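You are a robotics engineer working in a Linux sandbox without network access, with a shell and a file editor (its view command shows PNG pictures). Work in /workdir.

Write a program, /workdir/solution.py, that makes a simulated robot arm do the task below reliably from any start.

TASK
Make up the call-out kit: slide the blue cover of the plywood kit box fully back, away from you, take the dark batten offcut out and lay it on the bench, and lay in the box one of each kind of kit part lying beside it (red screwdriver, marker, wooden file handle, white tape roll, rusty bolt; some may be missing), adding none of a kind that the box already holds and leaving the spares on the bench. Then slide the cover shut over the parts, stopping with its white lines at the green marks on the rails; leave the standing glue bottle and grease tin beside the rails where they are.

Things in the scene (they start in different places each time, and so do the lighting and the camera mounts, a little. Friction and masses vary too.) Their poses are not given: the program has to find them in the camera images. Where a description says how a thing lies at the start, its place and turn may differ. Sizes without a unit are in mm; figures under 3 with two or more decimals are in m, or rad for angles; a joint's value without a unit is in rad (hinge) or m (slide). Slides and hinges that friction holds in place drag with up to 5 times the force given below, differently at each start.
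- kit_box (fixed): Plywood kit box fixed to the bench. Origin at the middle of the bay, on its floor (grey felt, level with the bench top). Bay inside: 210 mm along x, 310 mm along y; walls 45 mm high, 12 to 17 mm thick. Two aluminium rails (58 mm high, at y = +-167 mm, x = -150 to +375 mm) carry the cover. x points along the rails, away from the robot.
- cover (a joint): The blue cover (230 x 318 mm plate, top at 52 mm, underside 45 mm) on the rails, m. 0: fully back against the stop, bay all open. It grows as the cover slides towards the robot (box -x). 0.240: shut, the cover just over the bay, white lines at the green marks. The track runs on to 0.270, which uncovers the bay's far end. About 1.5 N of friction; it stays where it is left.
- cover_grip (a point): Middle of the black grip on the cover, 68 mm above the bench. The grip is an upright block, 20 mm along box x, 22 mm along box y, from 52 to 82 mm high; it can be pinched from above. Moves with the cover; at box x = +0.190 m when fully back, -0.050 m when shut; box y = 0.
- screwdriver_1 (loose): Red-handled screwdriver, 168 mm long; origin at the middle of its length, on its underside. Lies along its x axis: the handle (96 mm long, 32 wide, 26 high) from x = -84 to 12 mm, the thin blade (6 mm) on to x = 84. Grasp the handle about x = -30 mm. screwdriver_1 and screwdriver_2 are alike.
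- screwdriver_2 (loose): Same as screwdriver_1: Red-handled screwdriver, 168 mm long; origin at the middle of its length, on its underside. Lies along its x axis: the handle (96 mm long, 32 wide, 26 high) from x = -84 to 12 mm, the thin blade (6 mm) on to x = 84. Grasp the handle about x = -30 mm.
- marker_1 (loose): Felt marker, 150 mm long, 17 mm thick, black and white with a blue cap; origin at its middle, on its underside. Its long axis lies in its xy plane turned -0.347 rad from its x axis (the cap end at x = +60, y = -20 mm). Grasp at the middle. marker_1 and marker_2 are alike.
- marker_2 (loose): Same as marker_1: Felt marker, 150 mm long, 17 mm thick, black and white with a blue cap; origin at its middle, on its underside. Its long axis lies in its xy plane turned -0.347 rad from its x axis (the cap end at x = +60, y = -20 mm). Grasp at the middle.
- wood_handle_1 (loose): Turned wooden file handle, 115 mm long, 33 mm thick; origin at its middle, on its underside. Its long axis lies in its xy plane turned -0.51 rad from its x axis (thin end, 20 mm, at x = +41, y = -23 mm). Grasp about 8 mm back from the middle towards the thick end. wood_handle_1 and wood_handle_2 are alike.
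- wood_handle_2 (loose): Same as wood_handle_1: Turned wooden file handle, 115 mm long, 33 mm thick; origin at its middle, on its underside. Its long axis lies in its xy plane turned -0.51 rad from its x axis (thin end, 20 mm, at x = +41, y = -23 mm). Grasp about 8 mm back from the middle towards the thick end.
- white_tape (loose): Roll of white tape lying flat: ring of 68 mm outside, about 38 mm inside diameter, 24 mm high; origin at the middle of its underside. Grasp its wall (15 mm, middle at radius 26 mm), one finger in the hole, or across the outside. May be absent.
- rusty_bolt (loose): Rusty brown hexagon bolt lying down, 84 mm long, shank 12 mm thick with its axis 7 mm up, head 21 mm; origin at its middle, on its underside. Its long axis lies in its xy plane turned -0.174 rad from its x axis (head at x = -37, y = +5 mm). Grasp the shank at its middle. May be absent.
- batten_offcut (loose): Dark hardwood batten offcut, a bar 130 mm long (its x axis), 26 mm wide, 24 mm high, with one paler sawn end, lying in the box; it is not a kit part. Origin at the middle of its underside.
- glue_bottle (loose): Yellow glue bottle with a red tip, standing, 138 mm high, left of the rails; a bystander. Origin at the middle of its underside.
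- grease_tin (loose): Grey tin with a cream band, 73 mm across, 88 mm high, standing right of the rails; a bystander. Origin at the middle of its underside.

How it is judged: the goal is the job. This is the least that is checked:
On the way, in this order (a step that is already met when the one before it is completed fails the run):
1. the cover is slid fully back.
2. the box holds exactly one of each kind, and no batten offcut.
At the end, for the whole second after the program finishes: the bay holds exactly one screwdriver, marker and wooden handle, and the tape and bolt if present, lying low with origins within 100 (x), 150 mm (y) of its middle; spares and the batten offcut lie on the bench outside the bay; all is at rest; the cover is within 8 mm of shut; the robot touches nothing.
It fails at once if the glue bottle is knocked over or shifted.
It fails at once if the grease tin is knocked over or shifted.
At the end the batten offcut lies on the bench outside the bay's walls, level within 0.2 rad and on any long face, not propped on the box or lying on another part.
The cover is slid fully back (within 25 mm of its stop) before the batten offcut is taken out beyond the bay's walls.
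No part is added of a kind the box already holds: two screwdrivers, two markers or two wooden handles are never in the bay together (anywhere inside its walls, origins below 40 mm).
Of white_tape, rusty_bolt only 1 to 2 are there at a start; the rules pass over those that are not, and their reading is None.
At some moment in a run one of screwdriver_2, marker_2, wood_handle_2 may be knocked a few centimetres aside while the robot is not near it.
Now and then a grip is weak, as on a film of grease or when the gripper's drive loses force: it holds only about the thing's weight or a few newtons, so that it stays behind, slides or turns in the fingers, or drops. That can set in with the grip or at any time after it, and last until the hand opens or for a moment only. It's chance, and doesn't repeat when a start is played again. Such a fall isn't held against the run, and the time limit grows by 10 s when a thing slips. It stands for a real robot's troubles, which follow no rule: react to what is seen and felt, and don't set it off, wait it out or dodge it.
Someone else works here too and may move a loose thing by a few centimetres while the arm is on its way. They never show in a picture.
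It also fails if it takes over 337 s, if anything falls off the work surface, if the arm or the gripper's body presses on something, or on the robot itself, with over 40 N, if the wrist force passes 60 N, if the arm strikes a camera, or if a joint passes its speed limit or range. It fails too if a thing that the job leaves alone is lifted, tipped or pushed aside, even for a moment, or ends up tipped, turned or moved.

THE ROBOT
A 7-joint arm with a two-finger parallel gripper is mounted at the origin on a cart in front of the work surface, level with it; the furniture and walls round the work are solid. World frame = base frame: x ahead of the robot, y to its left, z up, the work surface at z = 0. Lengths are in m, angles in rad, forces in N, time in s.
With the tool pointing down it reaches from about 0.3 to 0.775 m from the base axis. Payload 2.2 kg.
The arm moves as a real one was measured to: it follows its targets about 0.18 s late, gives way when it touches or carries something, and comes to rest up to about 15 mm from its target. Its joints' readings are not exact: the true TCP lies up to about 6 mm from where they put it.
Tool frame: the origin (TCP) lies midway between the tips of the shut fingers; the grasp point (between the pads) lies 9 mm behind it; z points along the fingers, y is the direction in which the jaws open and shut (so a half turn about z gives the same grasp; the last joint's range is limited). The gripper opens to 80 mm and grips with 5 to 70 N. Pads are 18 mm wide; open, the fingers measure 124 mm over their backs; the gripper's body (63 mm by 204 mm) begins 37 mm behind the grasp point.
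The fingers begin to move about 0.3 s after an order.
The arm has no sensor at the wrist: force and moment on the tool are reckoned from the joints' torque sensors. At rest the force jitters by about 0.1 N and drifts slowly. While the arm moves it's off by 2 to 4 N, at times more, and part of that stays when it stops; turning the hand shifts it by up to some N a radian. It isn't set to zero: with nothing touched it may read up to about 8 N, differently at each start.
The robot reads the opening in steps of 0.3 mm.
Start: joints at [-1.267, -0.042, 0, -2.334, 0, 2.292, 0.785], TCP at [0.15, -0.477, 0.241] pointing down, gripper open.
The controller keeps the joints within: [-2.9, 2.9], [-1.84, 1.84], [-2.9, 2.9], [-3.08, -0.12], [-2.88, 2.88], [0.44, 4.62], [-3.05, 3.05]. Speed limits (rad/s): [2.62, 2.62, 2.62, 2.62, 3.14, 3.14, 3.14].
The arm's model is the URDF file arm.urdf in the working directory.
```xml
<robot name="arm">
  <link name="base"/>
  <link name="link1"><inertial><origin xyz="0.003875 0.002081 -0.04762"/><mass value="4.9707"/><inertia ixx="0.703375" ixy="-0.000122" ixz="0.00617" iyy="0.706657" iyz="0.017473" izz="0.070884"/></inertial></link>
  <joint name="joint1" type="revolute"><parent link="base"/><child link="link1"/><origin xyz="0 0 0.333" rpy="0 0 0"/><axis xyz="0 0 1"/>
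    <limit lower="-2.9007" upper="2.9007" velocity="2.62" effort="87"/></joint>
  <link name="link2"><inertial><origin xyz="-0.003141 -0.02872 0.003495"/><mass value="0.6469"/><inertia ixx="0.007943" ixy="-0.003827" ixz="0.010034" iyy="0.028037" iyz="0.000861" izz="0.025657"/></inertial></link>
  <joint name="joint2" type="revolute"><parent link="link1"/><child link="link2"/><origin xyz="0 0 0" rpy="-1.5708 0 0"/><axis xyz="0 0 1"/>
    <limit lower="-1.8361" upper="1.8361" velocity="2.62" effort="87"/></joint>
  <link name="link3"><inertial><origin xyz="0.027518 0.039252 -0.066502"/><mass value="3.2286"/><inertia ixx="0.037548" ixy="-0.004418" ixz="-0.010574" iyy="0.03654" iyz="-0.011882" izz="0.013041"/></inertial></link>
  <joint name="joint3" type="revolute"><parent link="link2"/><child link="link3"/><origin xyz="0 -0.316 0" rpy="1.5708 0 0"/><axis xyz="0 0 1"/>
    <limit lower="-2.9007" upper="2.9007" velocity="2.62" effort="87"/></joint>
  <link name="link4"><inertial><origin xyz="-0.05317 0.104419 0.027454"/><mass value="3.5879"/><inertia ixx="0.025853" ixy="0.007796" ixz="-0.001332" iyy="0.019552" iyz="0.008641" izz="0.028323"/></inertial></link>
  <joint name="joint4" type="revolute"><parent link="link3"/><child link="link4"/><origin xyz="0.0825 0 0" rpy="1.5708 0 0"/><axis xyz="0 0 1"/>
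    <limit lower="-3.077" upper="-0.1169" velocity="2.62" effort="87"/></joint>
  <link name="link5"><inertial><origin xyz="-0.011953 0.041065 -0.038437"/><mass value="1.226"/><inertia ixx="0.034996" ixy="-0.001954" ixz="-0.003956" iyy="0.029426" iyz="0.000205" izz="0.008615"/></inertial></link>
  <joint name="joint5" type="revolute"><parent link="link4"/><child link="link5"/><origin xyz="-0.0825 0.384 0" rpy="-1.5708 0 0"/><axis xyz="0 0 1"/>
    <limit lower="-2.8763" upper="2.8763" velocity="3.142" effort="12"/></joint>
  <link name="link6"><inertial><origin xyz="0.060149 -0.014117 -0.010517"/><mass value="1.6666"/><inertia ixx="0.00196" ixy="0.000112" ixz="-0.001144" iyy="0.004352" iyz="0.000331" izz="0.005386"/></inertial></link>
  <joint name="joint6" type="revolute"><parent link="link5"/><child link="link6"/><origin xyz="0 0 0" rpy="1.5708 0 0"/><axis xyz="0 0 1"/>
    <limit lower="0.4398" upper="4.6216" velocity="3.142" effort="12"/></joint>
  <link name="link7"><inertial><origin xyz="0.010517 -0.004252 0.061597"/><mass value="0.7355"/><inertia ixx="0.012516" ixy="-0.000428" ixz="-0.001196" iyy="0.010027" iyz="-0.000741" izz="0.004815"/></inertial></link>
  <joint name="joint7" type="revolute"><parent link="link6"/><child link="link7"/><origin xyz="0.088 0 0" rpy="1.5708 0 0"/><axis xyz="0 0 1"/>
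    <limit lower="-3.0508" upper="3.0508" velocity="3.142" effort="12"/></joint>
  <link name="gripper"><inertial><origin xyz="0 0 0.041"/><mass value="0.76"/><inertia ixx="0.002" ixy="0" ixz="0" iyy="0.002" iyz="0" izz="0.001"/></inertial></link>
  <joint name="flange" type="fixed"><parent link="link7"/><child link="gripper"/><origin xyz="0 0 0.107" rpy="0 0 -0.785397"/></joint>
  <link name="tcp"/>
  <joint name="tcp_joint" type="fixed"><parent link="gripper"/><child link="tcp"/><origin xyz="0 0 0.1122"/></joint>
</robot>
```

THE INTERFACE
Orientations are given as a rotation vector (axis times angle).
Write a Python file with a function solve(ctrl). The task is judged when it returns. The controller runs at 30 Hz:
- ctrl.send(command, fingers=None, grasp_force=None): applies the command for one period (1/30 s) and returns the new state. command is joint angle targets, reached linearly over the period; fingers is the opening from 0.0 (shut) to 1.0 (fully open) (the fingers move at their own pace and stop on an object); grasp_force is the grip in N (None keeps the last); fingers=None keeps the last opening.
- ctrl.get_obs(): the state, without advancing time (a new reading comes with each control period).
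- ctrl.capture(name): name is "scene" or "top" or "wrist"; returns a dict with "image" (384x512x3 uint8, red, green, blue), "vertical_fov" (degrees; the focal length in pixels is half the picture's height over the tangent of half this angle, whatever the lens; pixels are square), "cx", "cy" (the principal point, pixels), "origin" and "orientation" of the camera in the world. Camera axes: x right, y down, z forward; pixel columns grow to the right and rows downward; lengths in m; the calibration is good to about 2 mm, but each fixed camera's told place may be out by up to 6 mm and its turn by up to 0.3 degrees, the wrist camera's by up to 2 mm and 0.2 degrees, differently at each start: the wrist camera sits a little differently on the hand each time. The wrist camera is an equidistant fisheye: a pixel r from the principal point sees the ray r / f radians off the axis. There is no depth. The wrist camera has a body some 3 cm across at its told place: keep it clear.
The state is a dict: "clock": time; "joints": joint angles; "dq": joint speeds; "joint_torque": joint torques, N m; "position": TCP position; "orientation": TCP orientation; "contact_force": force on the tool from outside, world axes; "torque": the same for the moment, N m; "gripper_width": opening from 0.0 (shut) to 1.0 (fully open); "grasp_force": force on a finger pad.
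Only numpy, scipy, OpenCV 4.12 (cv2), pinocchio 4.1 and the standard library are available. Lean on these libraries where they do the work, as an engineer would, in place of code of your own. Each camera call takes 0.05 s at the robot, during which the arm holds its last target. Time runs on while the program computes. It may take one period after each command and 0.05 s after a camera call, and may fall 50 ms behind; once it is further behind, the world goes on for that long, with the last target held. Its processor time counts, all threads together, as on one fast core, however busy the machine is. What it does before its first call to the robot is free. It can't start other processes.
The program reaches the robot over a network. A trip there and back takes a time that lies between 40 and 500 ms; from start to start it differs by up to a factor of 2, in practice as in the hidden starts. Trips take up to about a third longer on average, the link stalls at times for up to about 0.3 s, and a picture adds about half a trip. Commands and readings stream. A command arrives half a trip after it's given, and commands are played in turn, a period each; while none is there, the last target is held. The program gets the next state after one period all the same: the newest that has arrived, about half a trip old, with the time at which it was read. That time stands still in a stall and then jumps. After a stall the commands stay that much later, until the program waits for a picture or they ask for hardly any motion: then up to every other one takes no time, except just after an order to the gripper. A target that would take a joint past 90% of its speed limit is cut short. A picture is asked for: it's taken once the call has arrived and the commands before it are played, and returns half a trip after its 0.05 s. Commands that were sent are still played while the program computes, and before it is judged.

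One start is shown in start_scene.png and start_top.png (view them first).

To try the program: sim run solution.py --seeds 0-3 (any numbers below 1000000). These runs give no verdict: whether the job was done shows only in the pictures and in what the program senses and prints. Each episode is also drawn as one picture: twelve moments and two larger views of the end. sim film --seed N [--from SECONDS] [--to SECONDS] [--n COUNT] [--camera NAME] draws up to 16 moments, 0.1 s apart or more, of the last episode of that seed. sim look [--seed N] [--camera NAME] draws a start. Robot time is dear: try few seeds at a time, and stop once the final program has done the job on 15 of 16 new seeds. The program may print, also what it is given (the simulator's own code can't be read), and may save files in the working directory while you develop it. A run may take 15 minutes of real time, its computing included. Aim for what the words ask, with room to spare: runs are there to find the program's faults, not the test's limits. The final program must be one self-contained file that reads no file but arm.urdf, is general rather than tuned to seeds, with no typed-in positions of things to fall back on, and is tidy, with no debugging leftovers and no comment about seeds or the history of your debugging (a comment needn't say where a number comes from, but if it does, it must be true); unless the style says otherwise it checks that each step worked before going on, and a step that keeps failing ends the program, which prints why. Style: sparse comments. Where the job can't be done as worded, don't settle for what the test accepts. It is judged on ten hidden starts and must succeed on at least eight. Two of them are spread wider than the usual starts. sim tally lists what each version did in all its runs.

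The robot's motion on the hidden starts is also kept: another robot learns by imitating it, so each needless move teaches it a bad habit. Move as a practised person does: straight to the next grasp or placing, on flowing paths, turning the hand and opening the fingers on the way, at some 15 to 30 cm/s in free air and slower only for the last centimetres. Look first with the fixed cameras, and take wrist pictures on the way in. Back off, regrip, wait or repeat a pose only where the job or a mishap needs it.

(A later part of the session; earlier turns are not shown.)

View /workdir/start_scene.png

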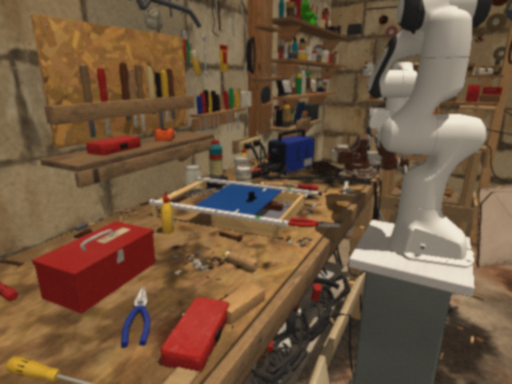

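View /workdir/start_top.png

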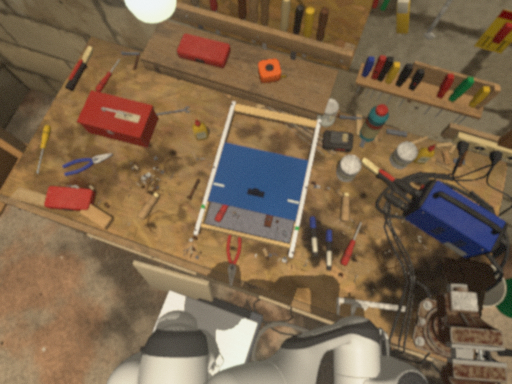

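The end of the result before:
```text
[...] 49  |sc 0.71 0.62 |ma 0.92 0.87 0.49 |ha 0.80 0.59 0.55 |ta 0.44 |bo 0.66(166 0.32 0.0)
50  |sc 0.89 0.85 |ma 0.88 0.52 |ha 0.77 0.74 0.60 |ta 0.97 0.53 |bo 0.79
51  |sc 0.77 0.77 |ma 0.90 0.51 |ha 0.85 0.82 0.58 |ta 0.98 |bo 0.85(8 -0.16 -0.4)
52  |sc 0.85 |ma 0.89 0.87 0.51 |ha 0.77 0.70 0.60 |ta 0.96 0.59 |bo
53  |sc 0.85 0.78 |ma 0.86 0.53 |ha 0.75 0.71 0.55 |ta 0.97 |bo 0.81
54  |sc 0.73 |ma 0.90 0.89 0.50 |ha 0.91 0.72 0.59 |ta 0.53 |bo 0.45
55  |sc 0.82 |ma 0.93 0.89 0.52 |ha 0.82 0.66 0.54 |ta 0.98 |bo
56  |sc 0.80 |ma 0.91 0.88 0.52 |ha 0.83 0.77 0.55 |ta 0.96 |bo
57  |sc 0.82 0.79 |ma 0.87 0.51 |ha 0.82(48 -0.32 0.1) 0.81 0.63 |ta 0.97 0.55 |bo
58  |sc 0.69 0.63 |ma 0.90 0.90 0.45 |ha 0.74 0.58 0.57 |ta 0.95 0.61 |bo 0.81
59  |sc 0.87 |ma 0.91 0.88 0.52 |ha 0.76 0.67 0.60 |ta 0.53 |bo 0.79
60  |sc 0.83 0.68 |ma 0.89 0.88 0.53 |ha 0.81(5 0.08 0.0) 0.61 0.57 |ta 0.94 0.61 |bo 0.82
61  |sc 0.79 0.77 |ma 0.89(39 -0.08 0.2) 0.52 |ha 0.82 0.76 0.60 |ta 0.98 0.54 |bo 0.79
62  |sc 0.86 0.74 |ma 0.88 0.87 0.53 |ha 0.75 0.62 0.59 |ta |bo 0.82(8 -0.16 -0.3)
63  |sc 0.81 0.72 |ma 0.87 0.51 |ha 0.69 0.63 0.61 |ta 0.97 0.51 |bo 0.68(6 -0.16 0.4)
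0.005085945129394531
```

```bash
cd /workdir; cat > dev/v13.py <<'E'
from lib import *
from base import *
import sys
fs=sorted(glob.glob('data/cap_*')); ims=[]
for n in map(int,sys.argv[1:]):
    v=View(pickle.load(open(fs[n],'rb'))['top']); b=Box.find(v); b.refine(v); S=Scene(b,find_bystanders(v,b)); P=Plan(v,b,np.array([.53,0]),(.27,.6))
    ps=distinct(p for k in KIT for p in P.find(k,.4) if not S.in_bay(p))
    r=.0012; col,_,xy=v.plan(np.array([.55,0]),(.29,.56),r,.012); im=np.ascontiguousarray(col[::-1,::-1]).astype(np.uint8)
    px=lambda q:((xy[-1,-1]-q)/r).astype(int)[...,::-1]
    for p in ps:
        if p.score<.55 and p.kind is not BOLT: continue
        for u in px(p.outline()): cv2.circle(im,tuple(u),1,(0,255,0),-1)
        cv2.putText(im,'%s%.2f'%(p.kind.name[:2],p.score),tuple(px(p.xy)+[12,0]),0,.5,(0,255,255),1,cv2.LINE_AA)
    for c,rad,h in S.bystanders: cv2.circle(im,tuple(px(c)),int(rad/r),(255,0,0))
    cv2.putText(im,str(n),(10,30),0,1,(255,255,255),2); ims.append(im)
save('pics/a.png',np.vstack([np.hstack(ims[i:i+2]) for i in range(0,len(ims),2)]))
E
python3 dev/v13.py 6 10 11 34 42 49 54 38; cp pics/a.png pics/b.png;  python3 dev/v13.py 36 63 33 35 25 44 23 58
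```

View /workdir/pics/b.png

View /workdir/pics/a.png

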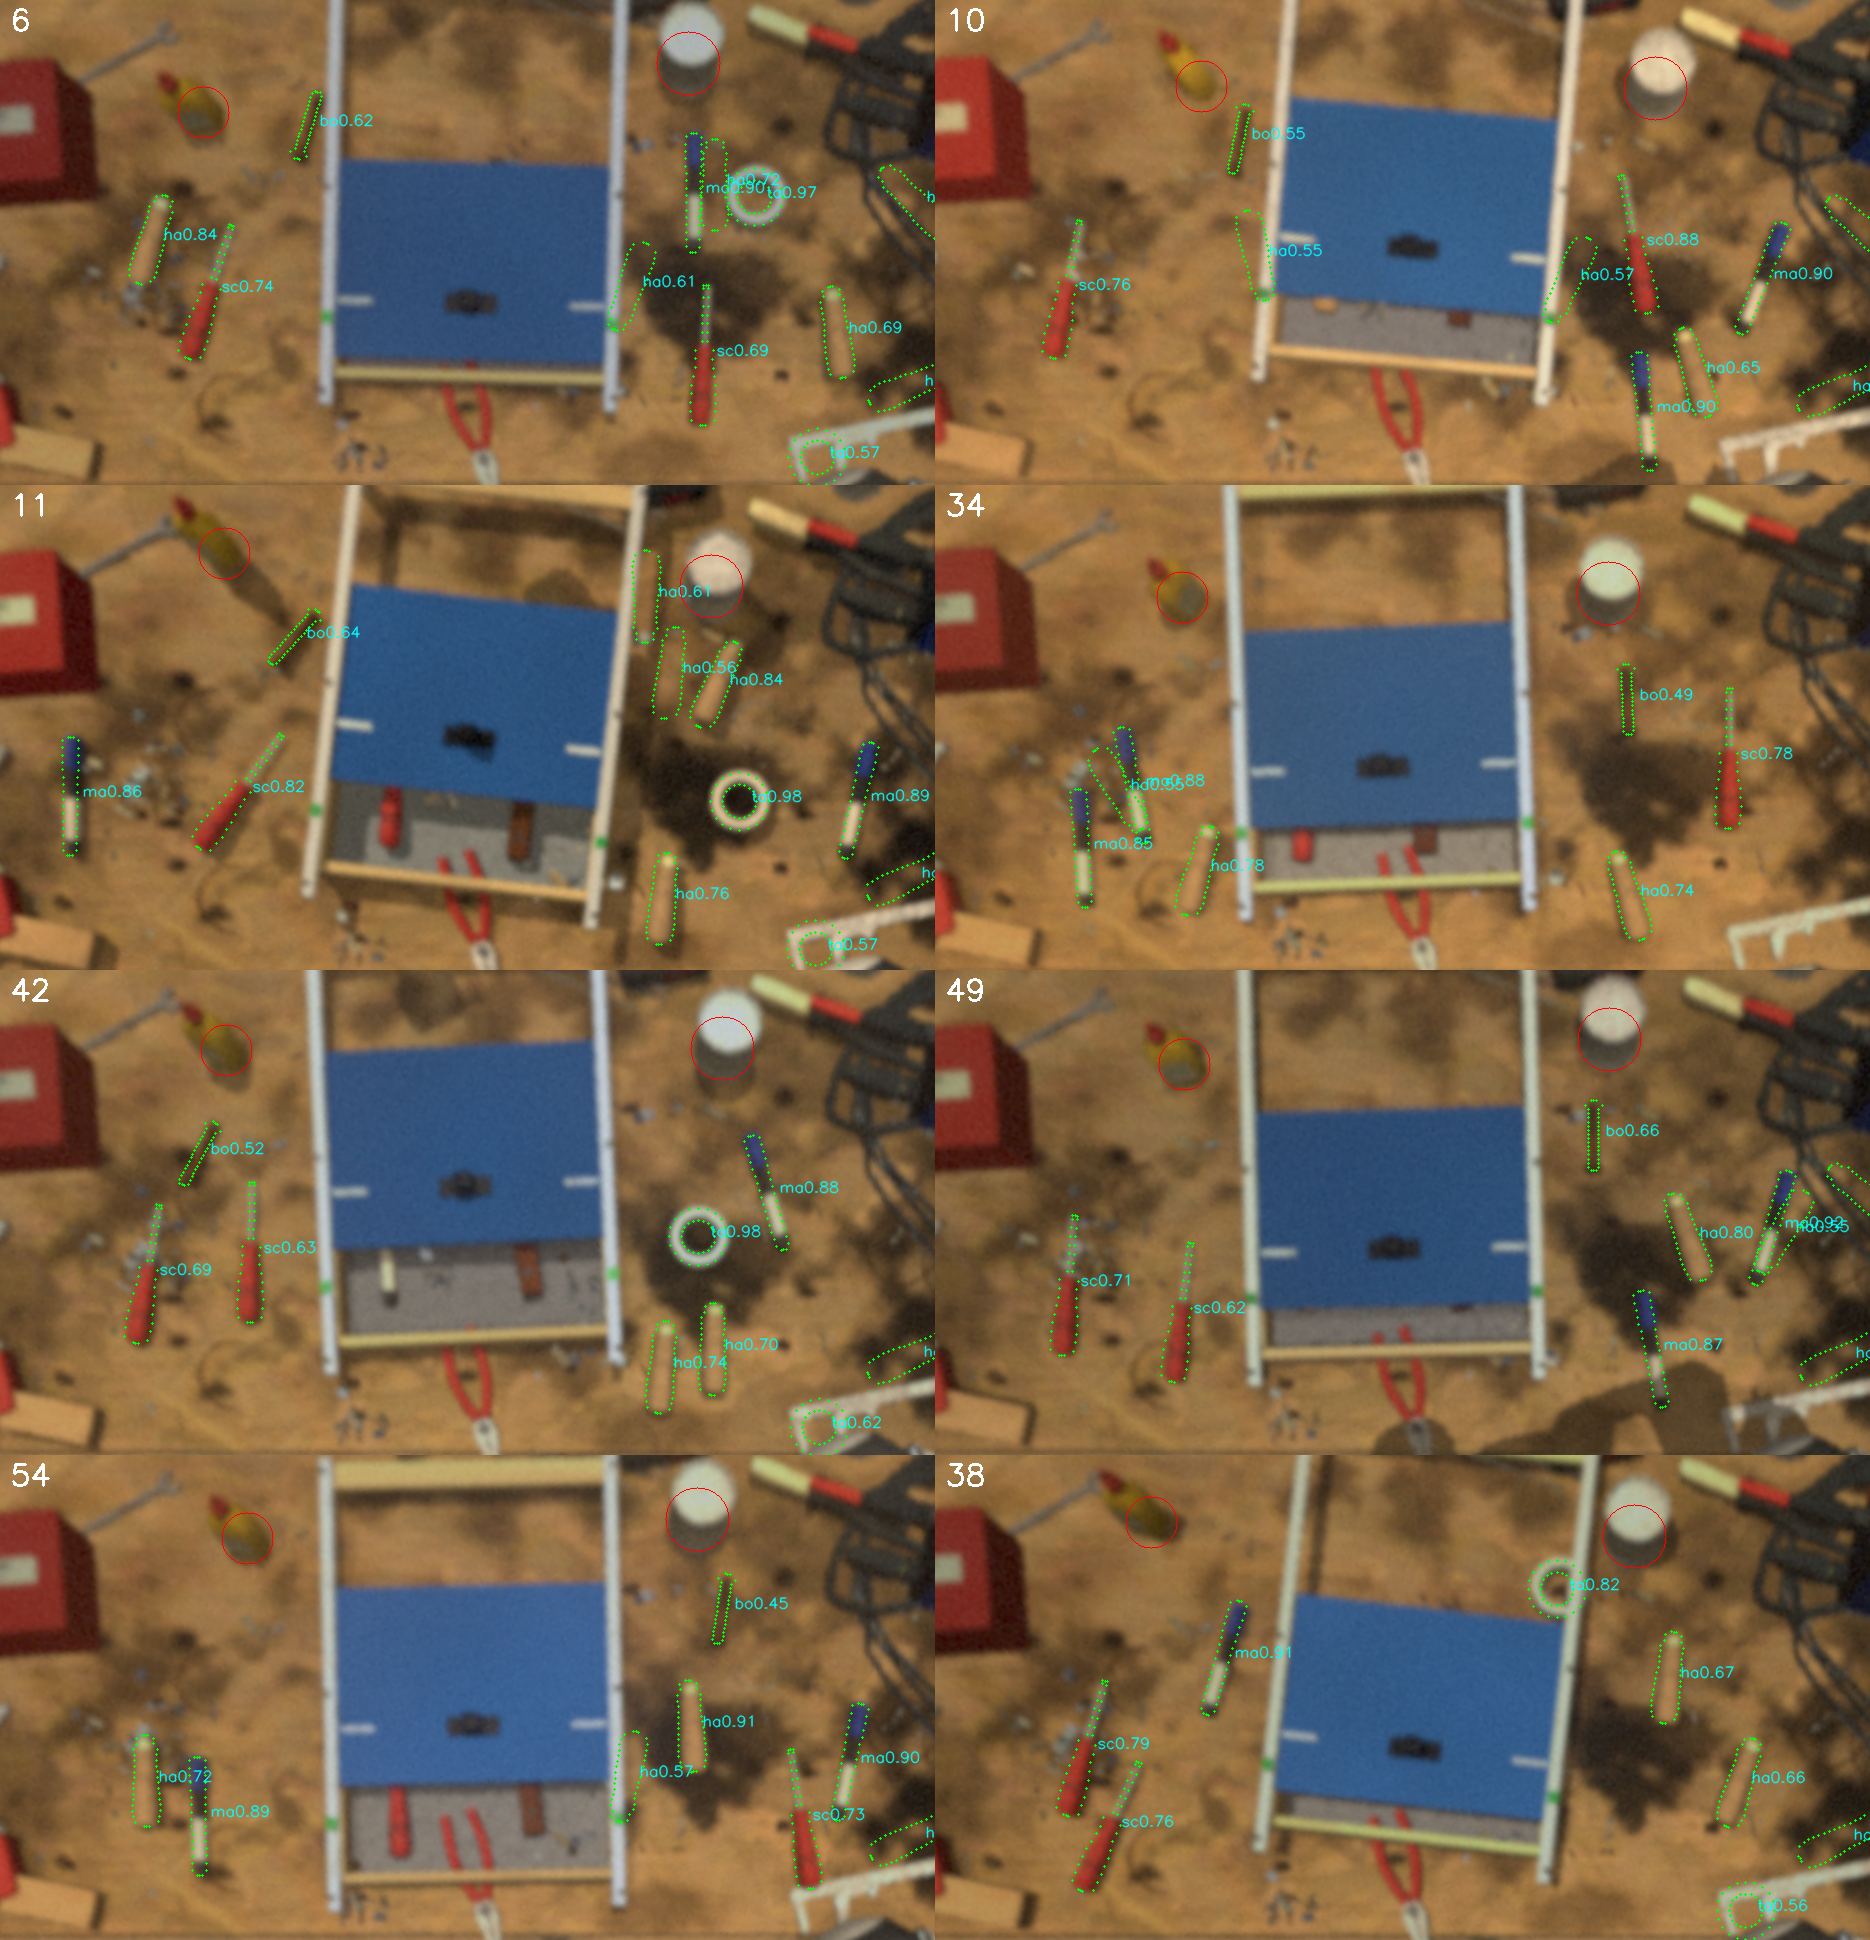

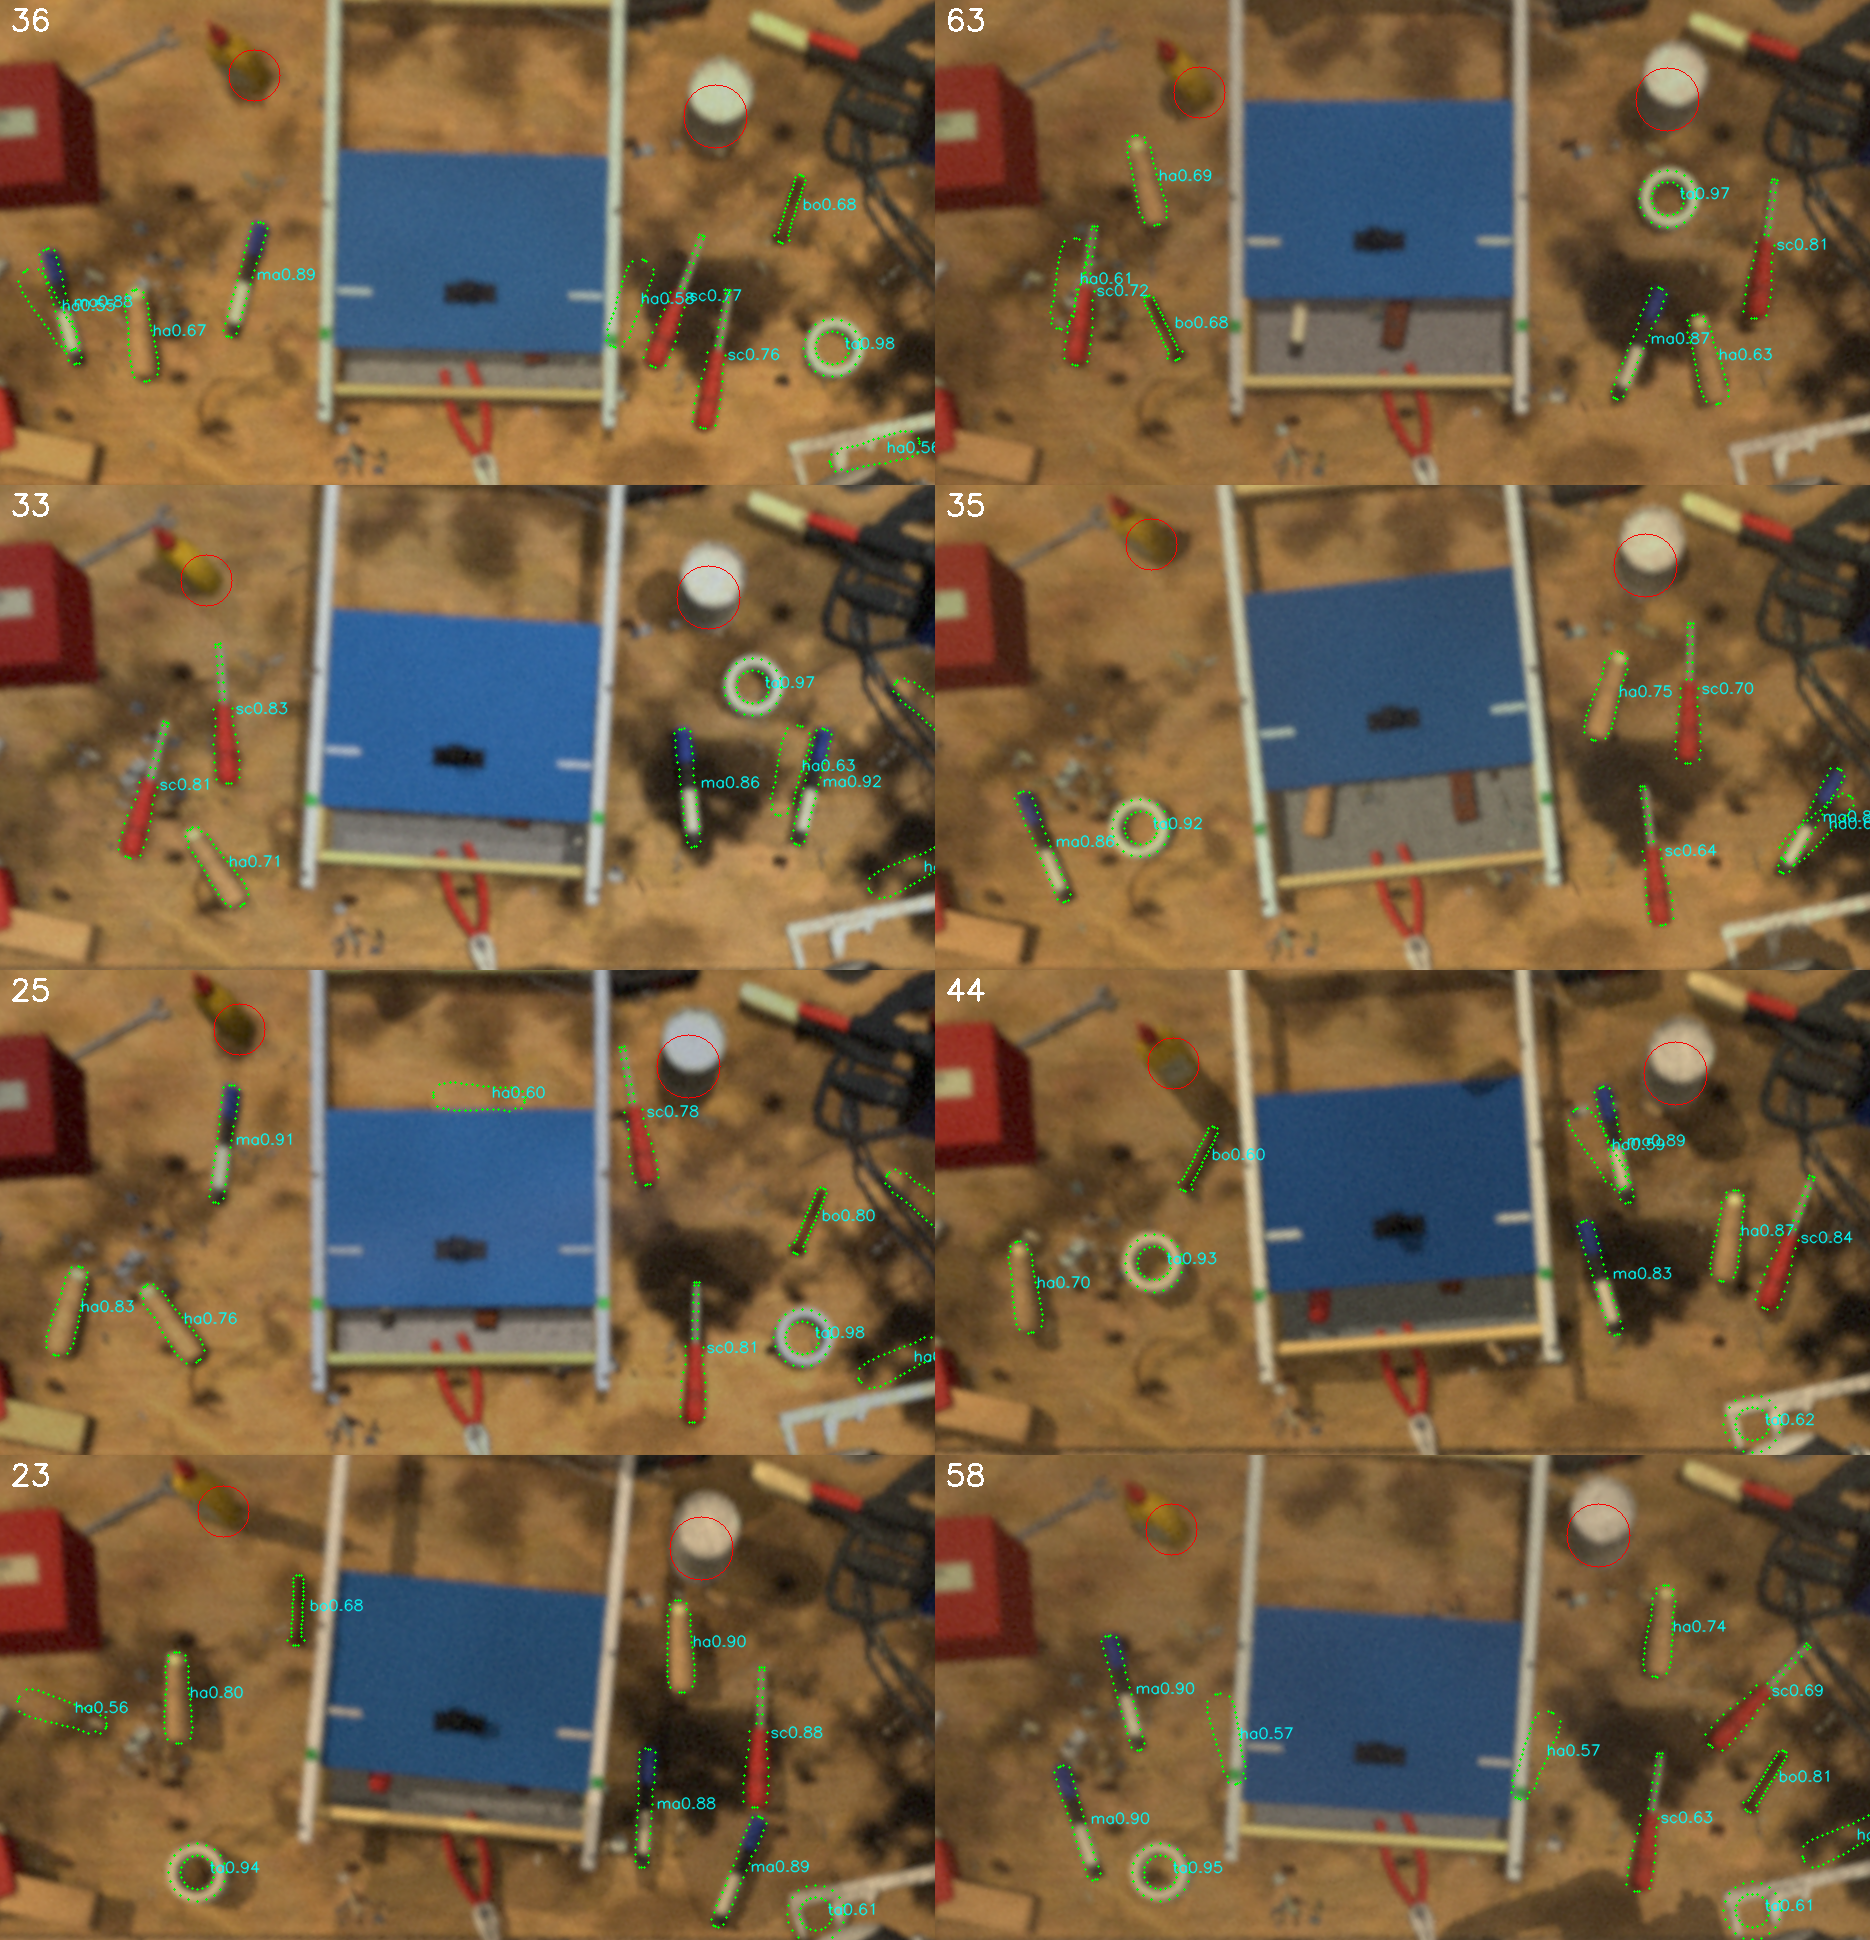

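```bash
cd /workdir; python3 - <<'E'
s=open('dev/p_parts.py').read()
s=s.replace('''"golden": ramp(yellow, 0.14, 0.26), "warm": warm,''','''"golden": ramp(yellow, 0.14, 0.26) * ramp(warm, -0.12, -0.04), "warm": warm,''')
s=s.replace('''        ("brass", grid([47, 50], [-4, 0, 4]), grid([34, 30], [-4, 0, 4]), 0.2),
''','''        ("brass", grid([47, 50], [-4, 0, 4]), grid([34, 30], [-4, 0, 4]), 0.2),
        ("light", grid([47, 50], [-4, 0, 4]), np.array([[49, -16], [62, -3], [49, 16], [52, -15], [62, 3], [52, 15]]), 0.15),
''')
s=s.replace("(0.025, 0.1)","(0.02, 0.08)")
s=s.replace("total = xx + yy + 0.035 ** 2","total = xx + yy + (0.035 if self.view.wrist else 0.025) ** 2")
s=s.replace('''("neutral", axis(*range(22, 80, 8)), None, 0)]''','''("steel", axis(*range(22, 80, 8)), None, 0)]''')
s=s.replace('''                "brass": light''','''                "steel": ramp(warm - usual, -0.02, -0.12),
                "brass": light''')
open('dev/p_parts.py','w').write(s)
s=open('dev/p_plan.py').read()
i=s.index("        if kind.round:\n            offsets"); j=s.index("    def best_place")
s=s[:i]+'''        if kind.round:
            offsets, lines, spares = [0], self.box.yaw + np.linspace(-np.pi / 2, np.pi, 13), [0.012]
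        else:
            offsets, spares = kind.grasp_x + np.array([0, -0.01, 0.01, -0.02, 0.02]), [0.028, 0.015]
            lines = [yaw for yaw in wrap(part.yaw, np.pi) + np.array([0, -np.pi, np.pi]) if -2.6 < yaw < 4.2]
        # Closing askew turns the part into line; it is a way out where the hand has no room square on.
        for skews in ([0], [0] if kind.round else [0, -0.25, 0.25, -0.5, 0.5]):
            offset, line, skew, spare, depth, lean = grid(offsets, lines, skews, spares, kind.depth, LEANS).T
            width = 2 * kind.radius(1000 * offset) / 1000
            opening = np.minimum((width + 0.018 * np.abs(np.sin(skew))) / np.cos(skew) + spare, FULL_OPEN)
            xy = part.along(offset) + ((kind.height / 2 - depth) * np.tan(lean) * heading(line + np.pi / 2)).T
            poses = np.c_[xy, self.box.level + depth, line + skew, lean]
            cost = (self._hand_cost(poses, opening, part) + 200 * np.abs(offset - kind.grasp_x) + 12 * np.abs(skew)
                    + 300 * np.abs(depth - kind.depth[0]) + 1.5 * (spare < spares[0]))
            i = cost.argmin()
            if cost[i] < 9:
                break
        return cost[i], poses[i], opening[i], Hold(kind, offset[i], wrap(part.yaw - line[i]), depth[i], width[i])

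'''+s[j:]
s=s.replace("bearing, 3.3)","bearing, 3.65)").replace("1.0 * np.abs(poses[:, 3] - self.box.yaw)","1.5 * np.abs(poses[:, 3] - self.box.yaw)")
open('dev/p_plan.py','w').write(s)
E
cat dev/p_arm.py dev/p_view.py dev/p_parts.py dev/p_plan.py > dev/base.py
cat > dev/v14.py <<'E'
from lib import *
from base import *
T=[];tips=[]
for n,f in enumerate(sorted(glob.glob('data/cap_*'))):
    v=View(pickle.load(open(f,'rb'))['top']); b=Box.find(v); b.refine(v); S=Scene(b,find_bystanders(v,b)); P=Plan(v,b,np.array([.53,0]),(.27,.6))
    ps=distinct(p for k in KIT for p in P.find(k,.2) if not S.in_bay(p))
    sc={k:[p.score for p in ps if p.kind is k]+[0,0,0] for k in KIT}
    nh=1 if sc[SCREWDRIVER][1]>.55 and sc[MARKER][1]>.7 else 2
    T.append((sc[HANDLE][0],sc[HANDLE][nh-1],sc[HANDLE][nh],sc[BOLT][0],sc[BOLT][1],sc[SCREWDRIVER][1]))
    S.parts=[p for p in ps if p.score>p.kind.enough];b.cover=0
    for p in S.parts:
        g=S.best_grasp(p)
        if g[0]>9: print(n,p.kind.name,round(g[0]),g[1].round(3),round(p.yaw,2),round(g[3].offset,3))
    c,_,xy=v.plan(S.bystanders[0][0],(.04,.04),.002,.125); m=largest_blob(c[...,0]>2*c[...,1]+5); tips.append(xy[m].mean(0)-S.bystanders[0][0])
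T=np.array(T); np.set_printoptions(linewidth=200,precision=2)
for i in range(6): print(np.sort(T[:,i]))
print(np.mean(tips,0)*1e3,np.std(tips,0)*1e3)
E
OMP_NUM_THREADS=1 python3 dev/v14.py
```

```text
6 bolt 33 [ 0.684  0.192  0.004 -0.799 -0.32 ] -0.3 -0.006
10 bolt 26 [0.66  0.197 0.004 3.237 0.16 ] 2.99 0.014
11 bolt 20 [ 0.654  0.21   0.004 -0.238 -0.16 ] 2.4 0.004
12 bolt 12 [ 0.494  0.262  0.004  0.544 -0.16 ] 0.54 -0.006
12 screwdriver 14 [0.467 0.324 0.009 0.075 0.   ] 0.07 -0.033
12 screwdriver 13 [ 0.457  0.381  0.009 -0.045  0.   ] -0.05 -0.033
12 handle 14 [0.447 0.35  0.014 0.005 0.   ] 0.0 -0.008
18 bolt 13 [ 0.612 -0.232  0.004 -0.13   0.16 ] -0.13 -0.016
23 bolt 13 [ 0.648  0.203  0.004 -0.045 -0.24 ] -0.04 -0.006
25 screwdriver 20 [ 0.632 -0.207  0.011  3.081 -0.32 ] 0.19 -0.033
27 screwdriver 9 [ 0.611 -0.276  0.009 -0.834  0.16 ] -0.33 -0.033
28 screwdriver 12 [ 0.637 -0.243  0.011  2.786 -0.08 ] 0.14 -0.033
29 bolt 14 [ 0.603  0.215  0.004 -0.394 -0.24 ] -0.39 -0.016
38 tape 41 [ 0.679 -0.186  0.015 -1.685  0.   ] -3.14 0.0
41 bolt 12 [ 0.489 -0.245  0.004  0.165  0.16 ] 0.16 -0.006
44 marker 13 [ 0.62  -0.257  0.006  3.121 -0.16 ] 0.23 -0.01
49 bolt 12 [ 0.648 -0.23   0.004  3.142 -0.16 ] -3.14 -0.006
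57 handle 12 [ 0.641 -0.243  0.011  3.286 -0.24 ] 0.14 0.002
61 marker 13 [ 0.646 -0.208  0.006  3.101 -0.16 ] 0.21 0.0
[0.68 0.68 0.69 0.71 0.72 0.73 0.73 0.76 0.76 0.76 0.77 0.77 0.77 0.77 0.78 0.78 0.78 0.78 0.79 0.79 0.79 0.8  0.8  0.8  0.81 0.82 0.82 0.82 0.83 0.83 0.83 0.84 0.84 0.84 0.84 0.84 0.84 0.85 0.85
 0.85 0.85 0.85 0.85 0.86 0.86 0.86 0.86 0.87 0.87 0.88 0.88 0.89 0.9  0.91 0.91 0.91 0.91 0.92 0.92 0.93 0.93 0.93 0.93 0.94]
[0.62 0.63 0.68 0.68 0.68 0.69 0.69 0.7  0.7  0.71 0.71 0.72 0.72 0.72 0.72 0.73 0.73 0.73 0.73 0.73 0.74 0.74 0.74 0.76 0.76 0.76 0.77 0.77 0.77 0.77 0.77 0.77 0.78 0.78 0.78 0.79 0.79 0.79 0.79
 0.79 0.8  0.8  0.8  0.81 0.81 0.81 0.82 0.82 0.83 0.83 0.83 0.83 0.83 0.84 0.84 0.84 0.84 0.85 0.85 0.85 0.86 0.87 0.9  0.91]
[0.53 0.55 0.55 0.55 0.56 0.56 0.56 0.56 0.56 0.56 0.56 0.56 0.57 0.57 0.57 0.57 0.57 0.57 0.57 0.57 0.58 0.58 0.58 0.58 0.58 0.58 0.59 0.59 0.59 0.59 0.6  0.6  0.6  0.6  0.6  0.6  0.6  0.6  0.61
 0.61 0.61 0.61 0.61 0.61 0.61 0.62 0.62 0.62 0.62 0.62 0.62 0.62 0.62 0.63 0.63 0.63 0.63 0.64 0.64 0.64 0.65 0.66 0.67 0.74]
[0.   0.   0.2  0.21 0.21 0.22 0.22 0.23 0.23 0.23 0.24 0.27 0.34 0.49 0.56 0.59 0.62 0.65 0.67 0.69 0.69 0.7  0.7  0.7  0.7  0.72 0.73 0.74 0.74 0.74 0.75 0.76 0.78 0.79 0.79 0.8  0.81 0.81 0.81
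 0.81 0.81 0.82 0.82 0.83 0.83 0.83 0.83 0.84 0.84 0.84 0.84 0.85 0.85 0.85 0.86 0.86 0.86 0.86 0.87 0.87 0.87 0.87 0.88 0.9 ]
[0.   0.   0.   0.   0.   0.   0.   0.   0.   0.   0.   0.   0.   0.   0.   0.   0.   0.   0.   0.   0.   0.   0.   0.   0.   0.   0.   0.   0.   0.   0.   0.2  0.21 0.21 0.21 0.21 0.22 0.22 0.22
 0.22 0.22 0.22 0.23 0.23 0.24 0.24 0.24 0.24 0.25 0.25 0.26 0.27 0.27 0.29 0.3  0.3  0.31 0.31 0.33 0.35 0.38 0.39 0.41 0.44]
[0.   0.29 0.3  0.31 0.32 0.35 0.35 0.36 0.36 0.37 0.37 0.38 0.38 0.39 0.43 0.63 0.63 0.63 0.63 0.64 0.68 0.69 0.72 0.72 0.73 0.73 0.73 0.75 0.75 0.75 0.76 0.76 0.77 0.77 0.77 0.77 0.77 0.77 0.78
 0.78 0.78 0.78 0.78 0.78 0.79 0.79 0.79 0.79 0.8  0.8  0.81 0.81 0.82 0.82 0.82 0.82 0.83 0.83 0.83 0.83 0.83 0.84 0.84 0.85]
[-6.55 -2.76] [5.45 5.25]
```

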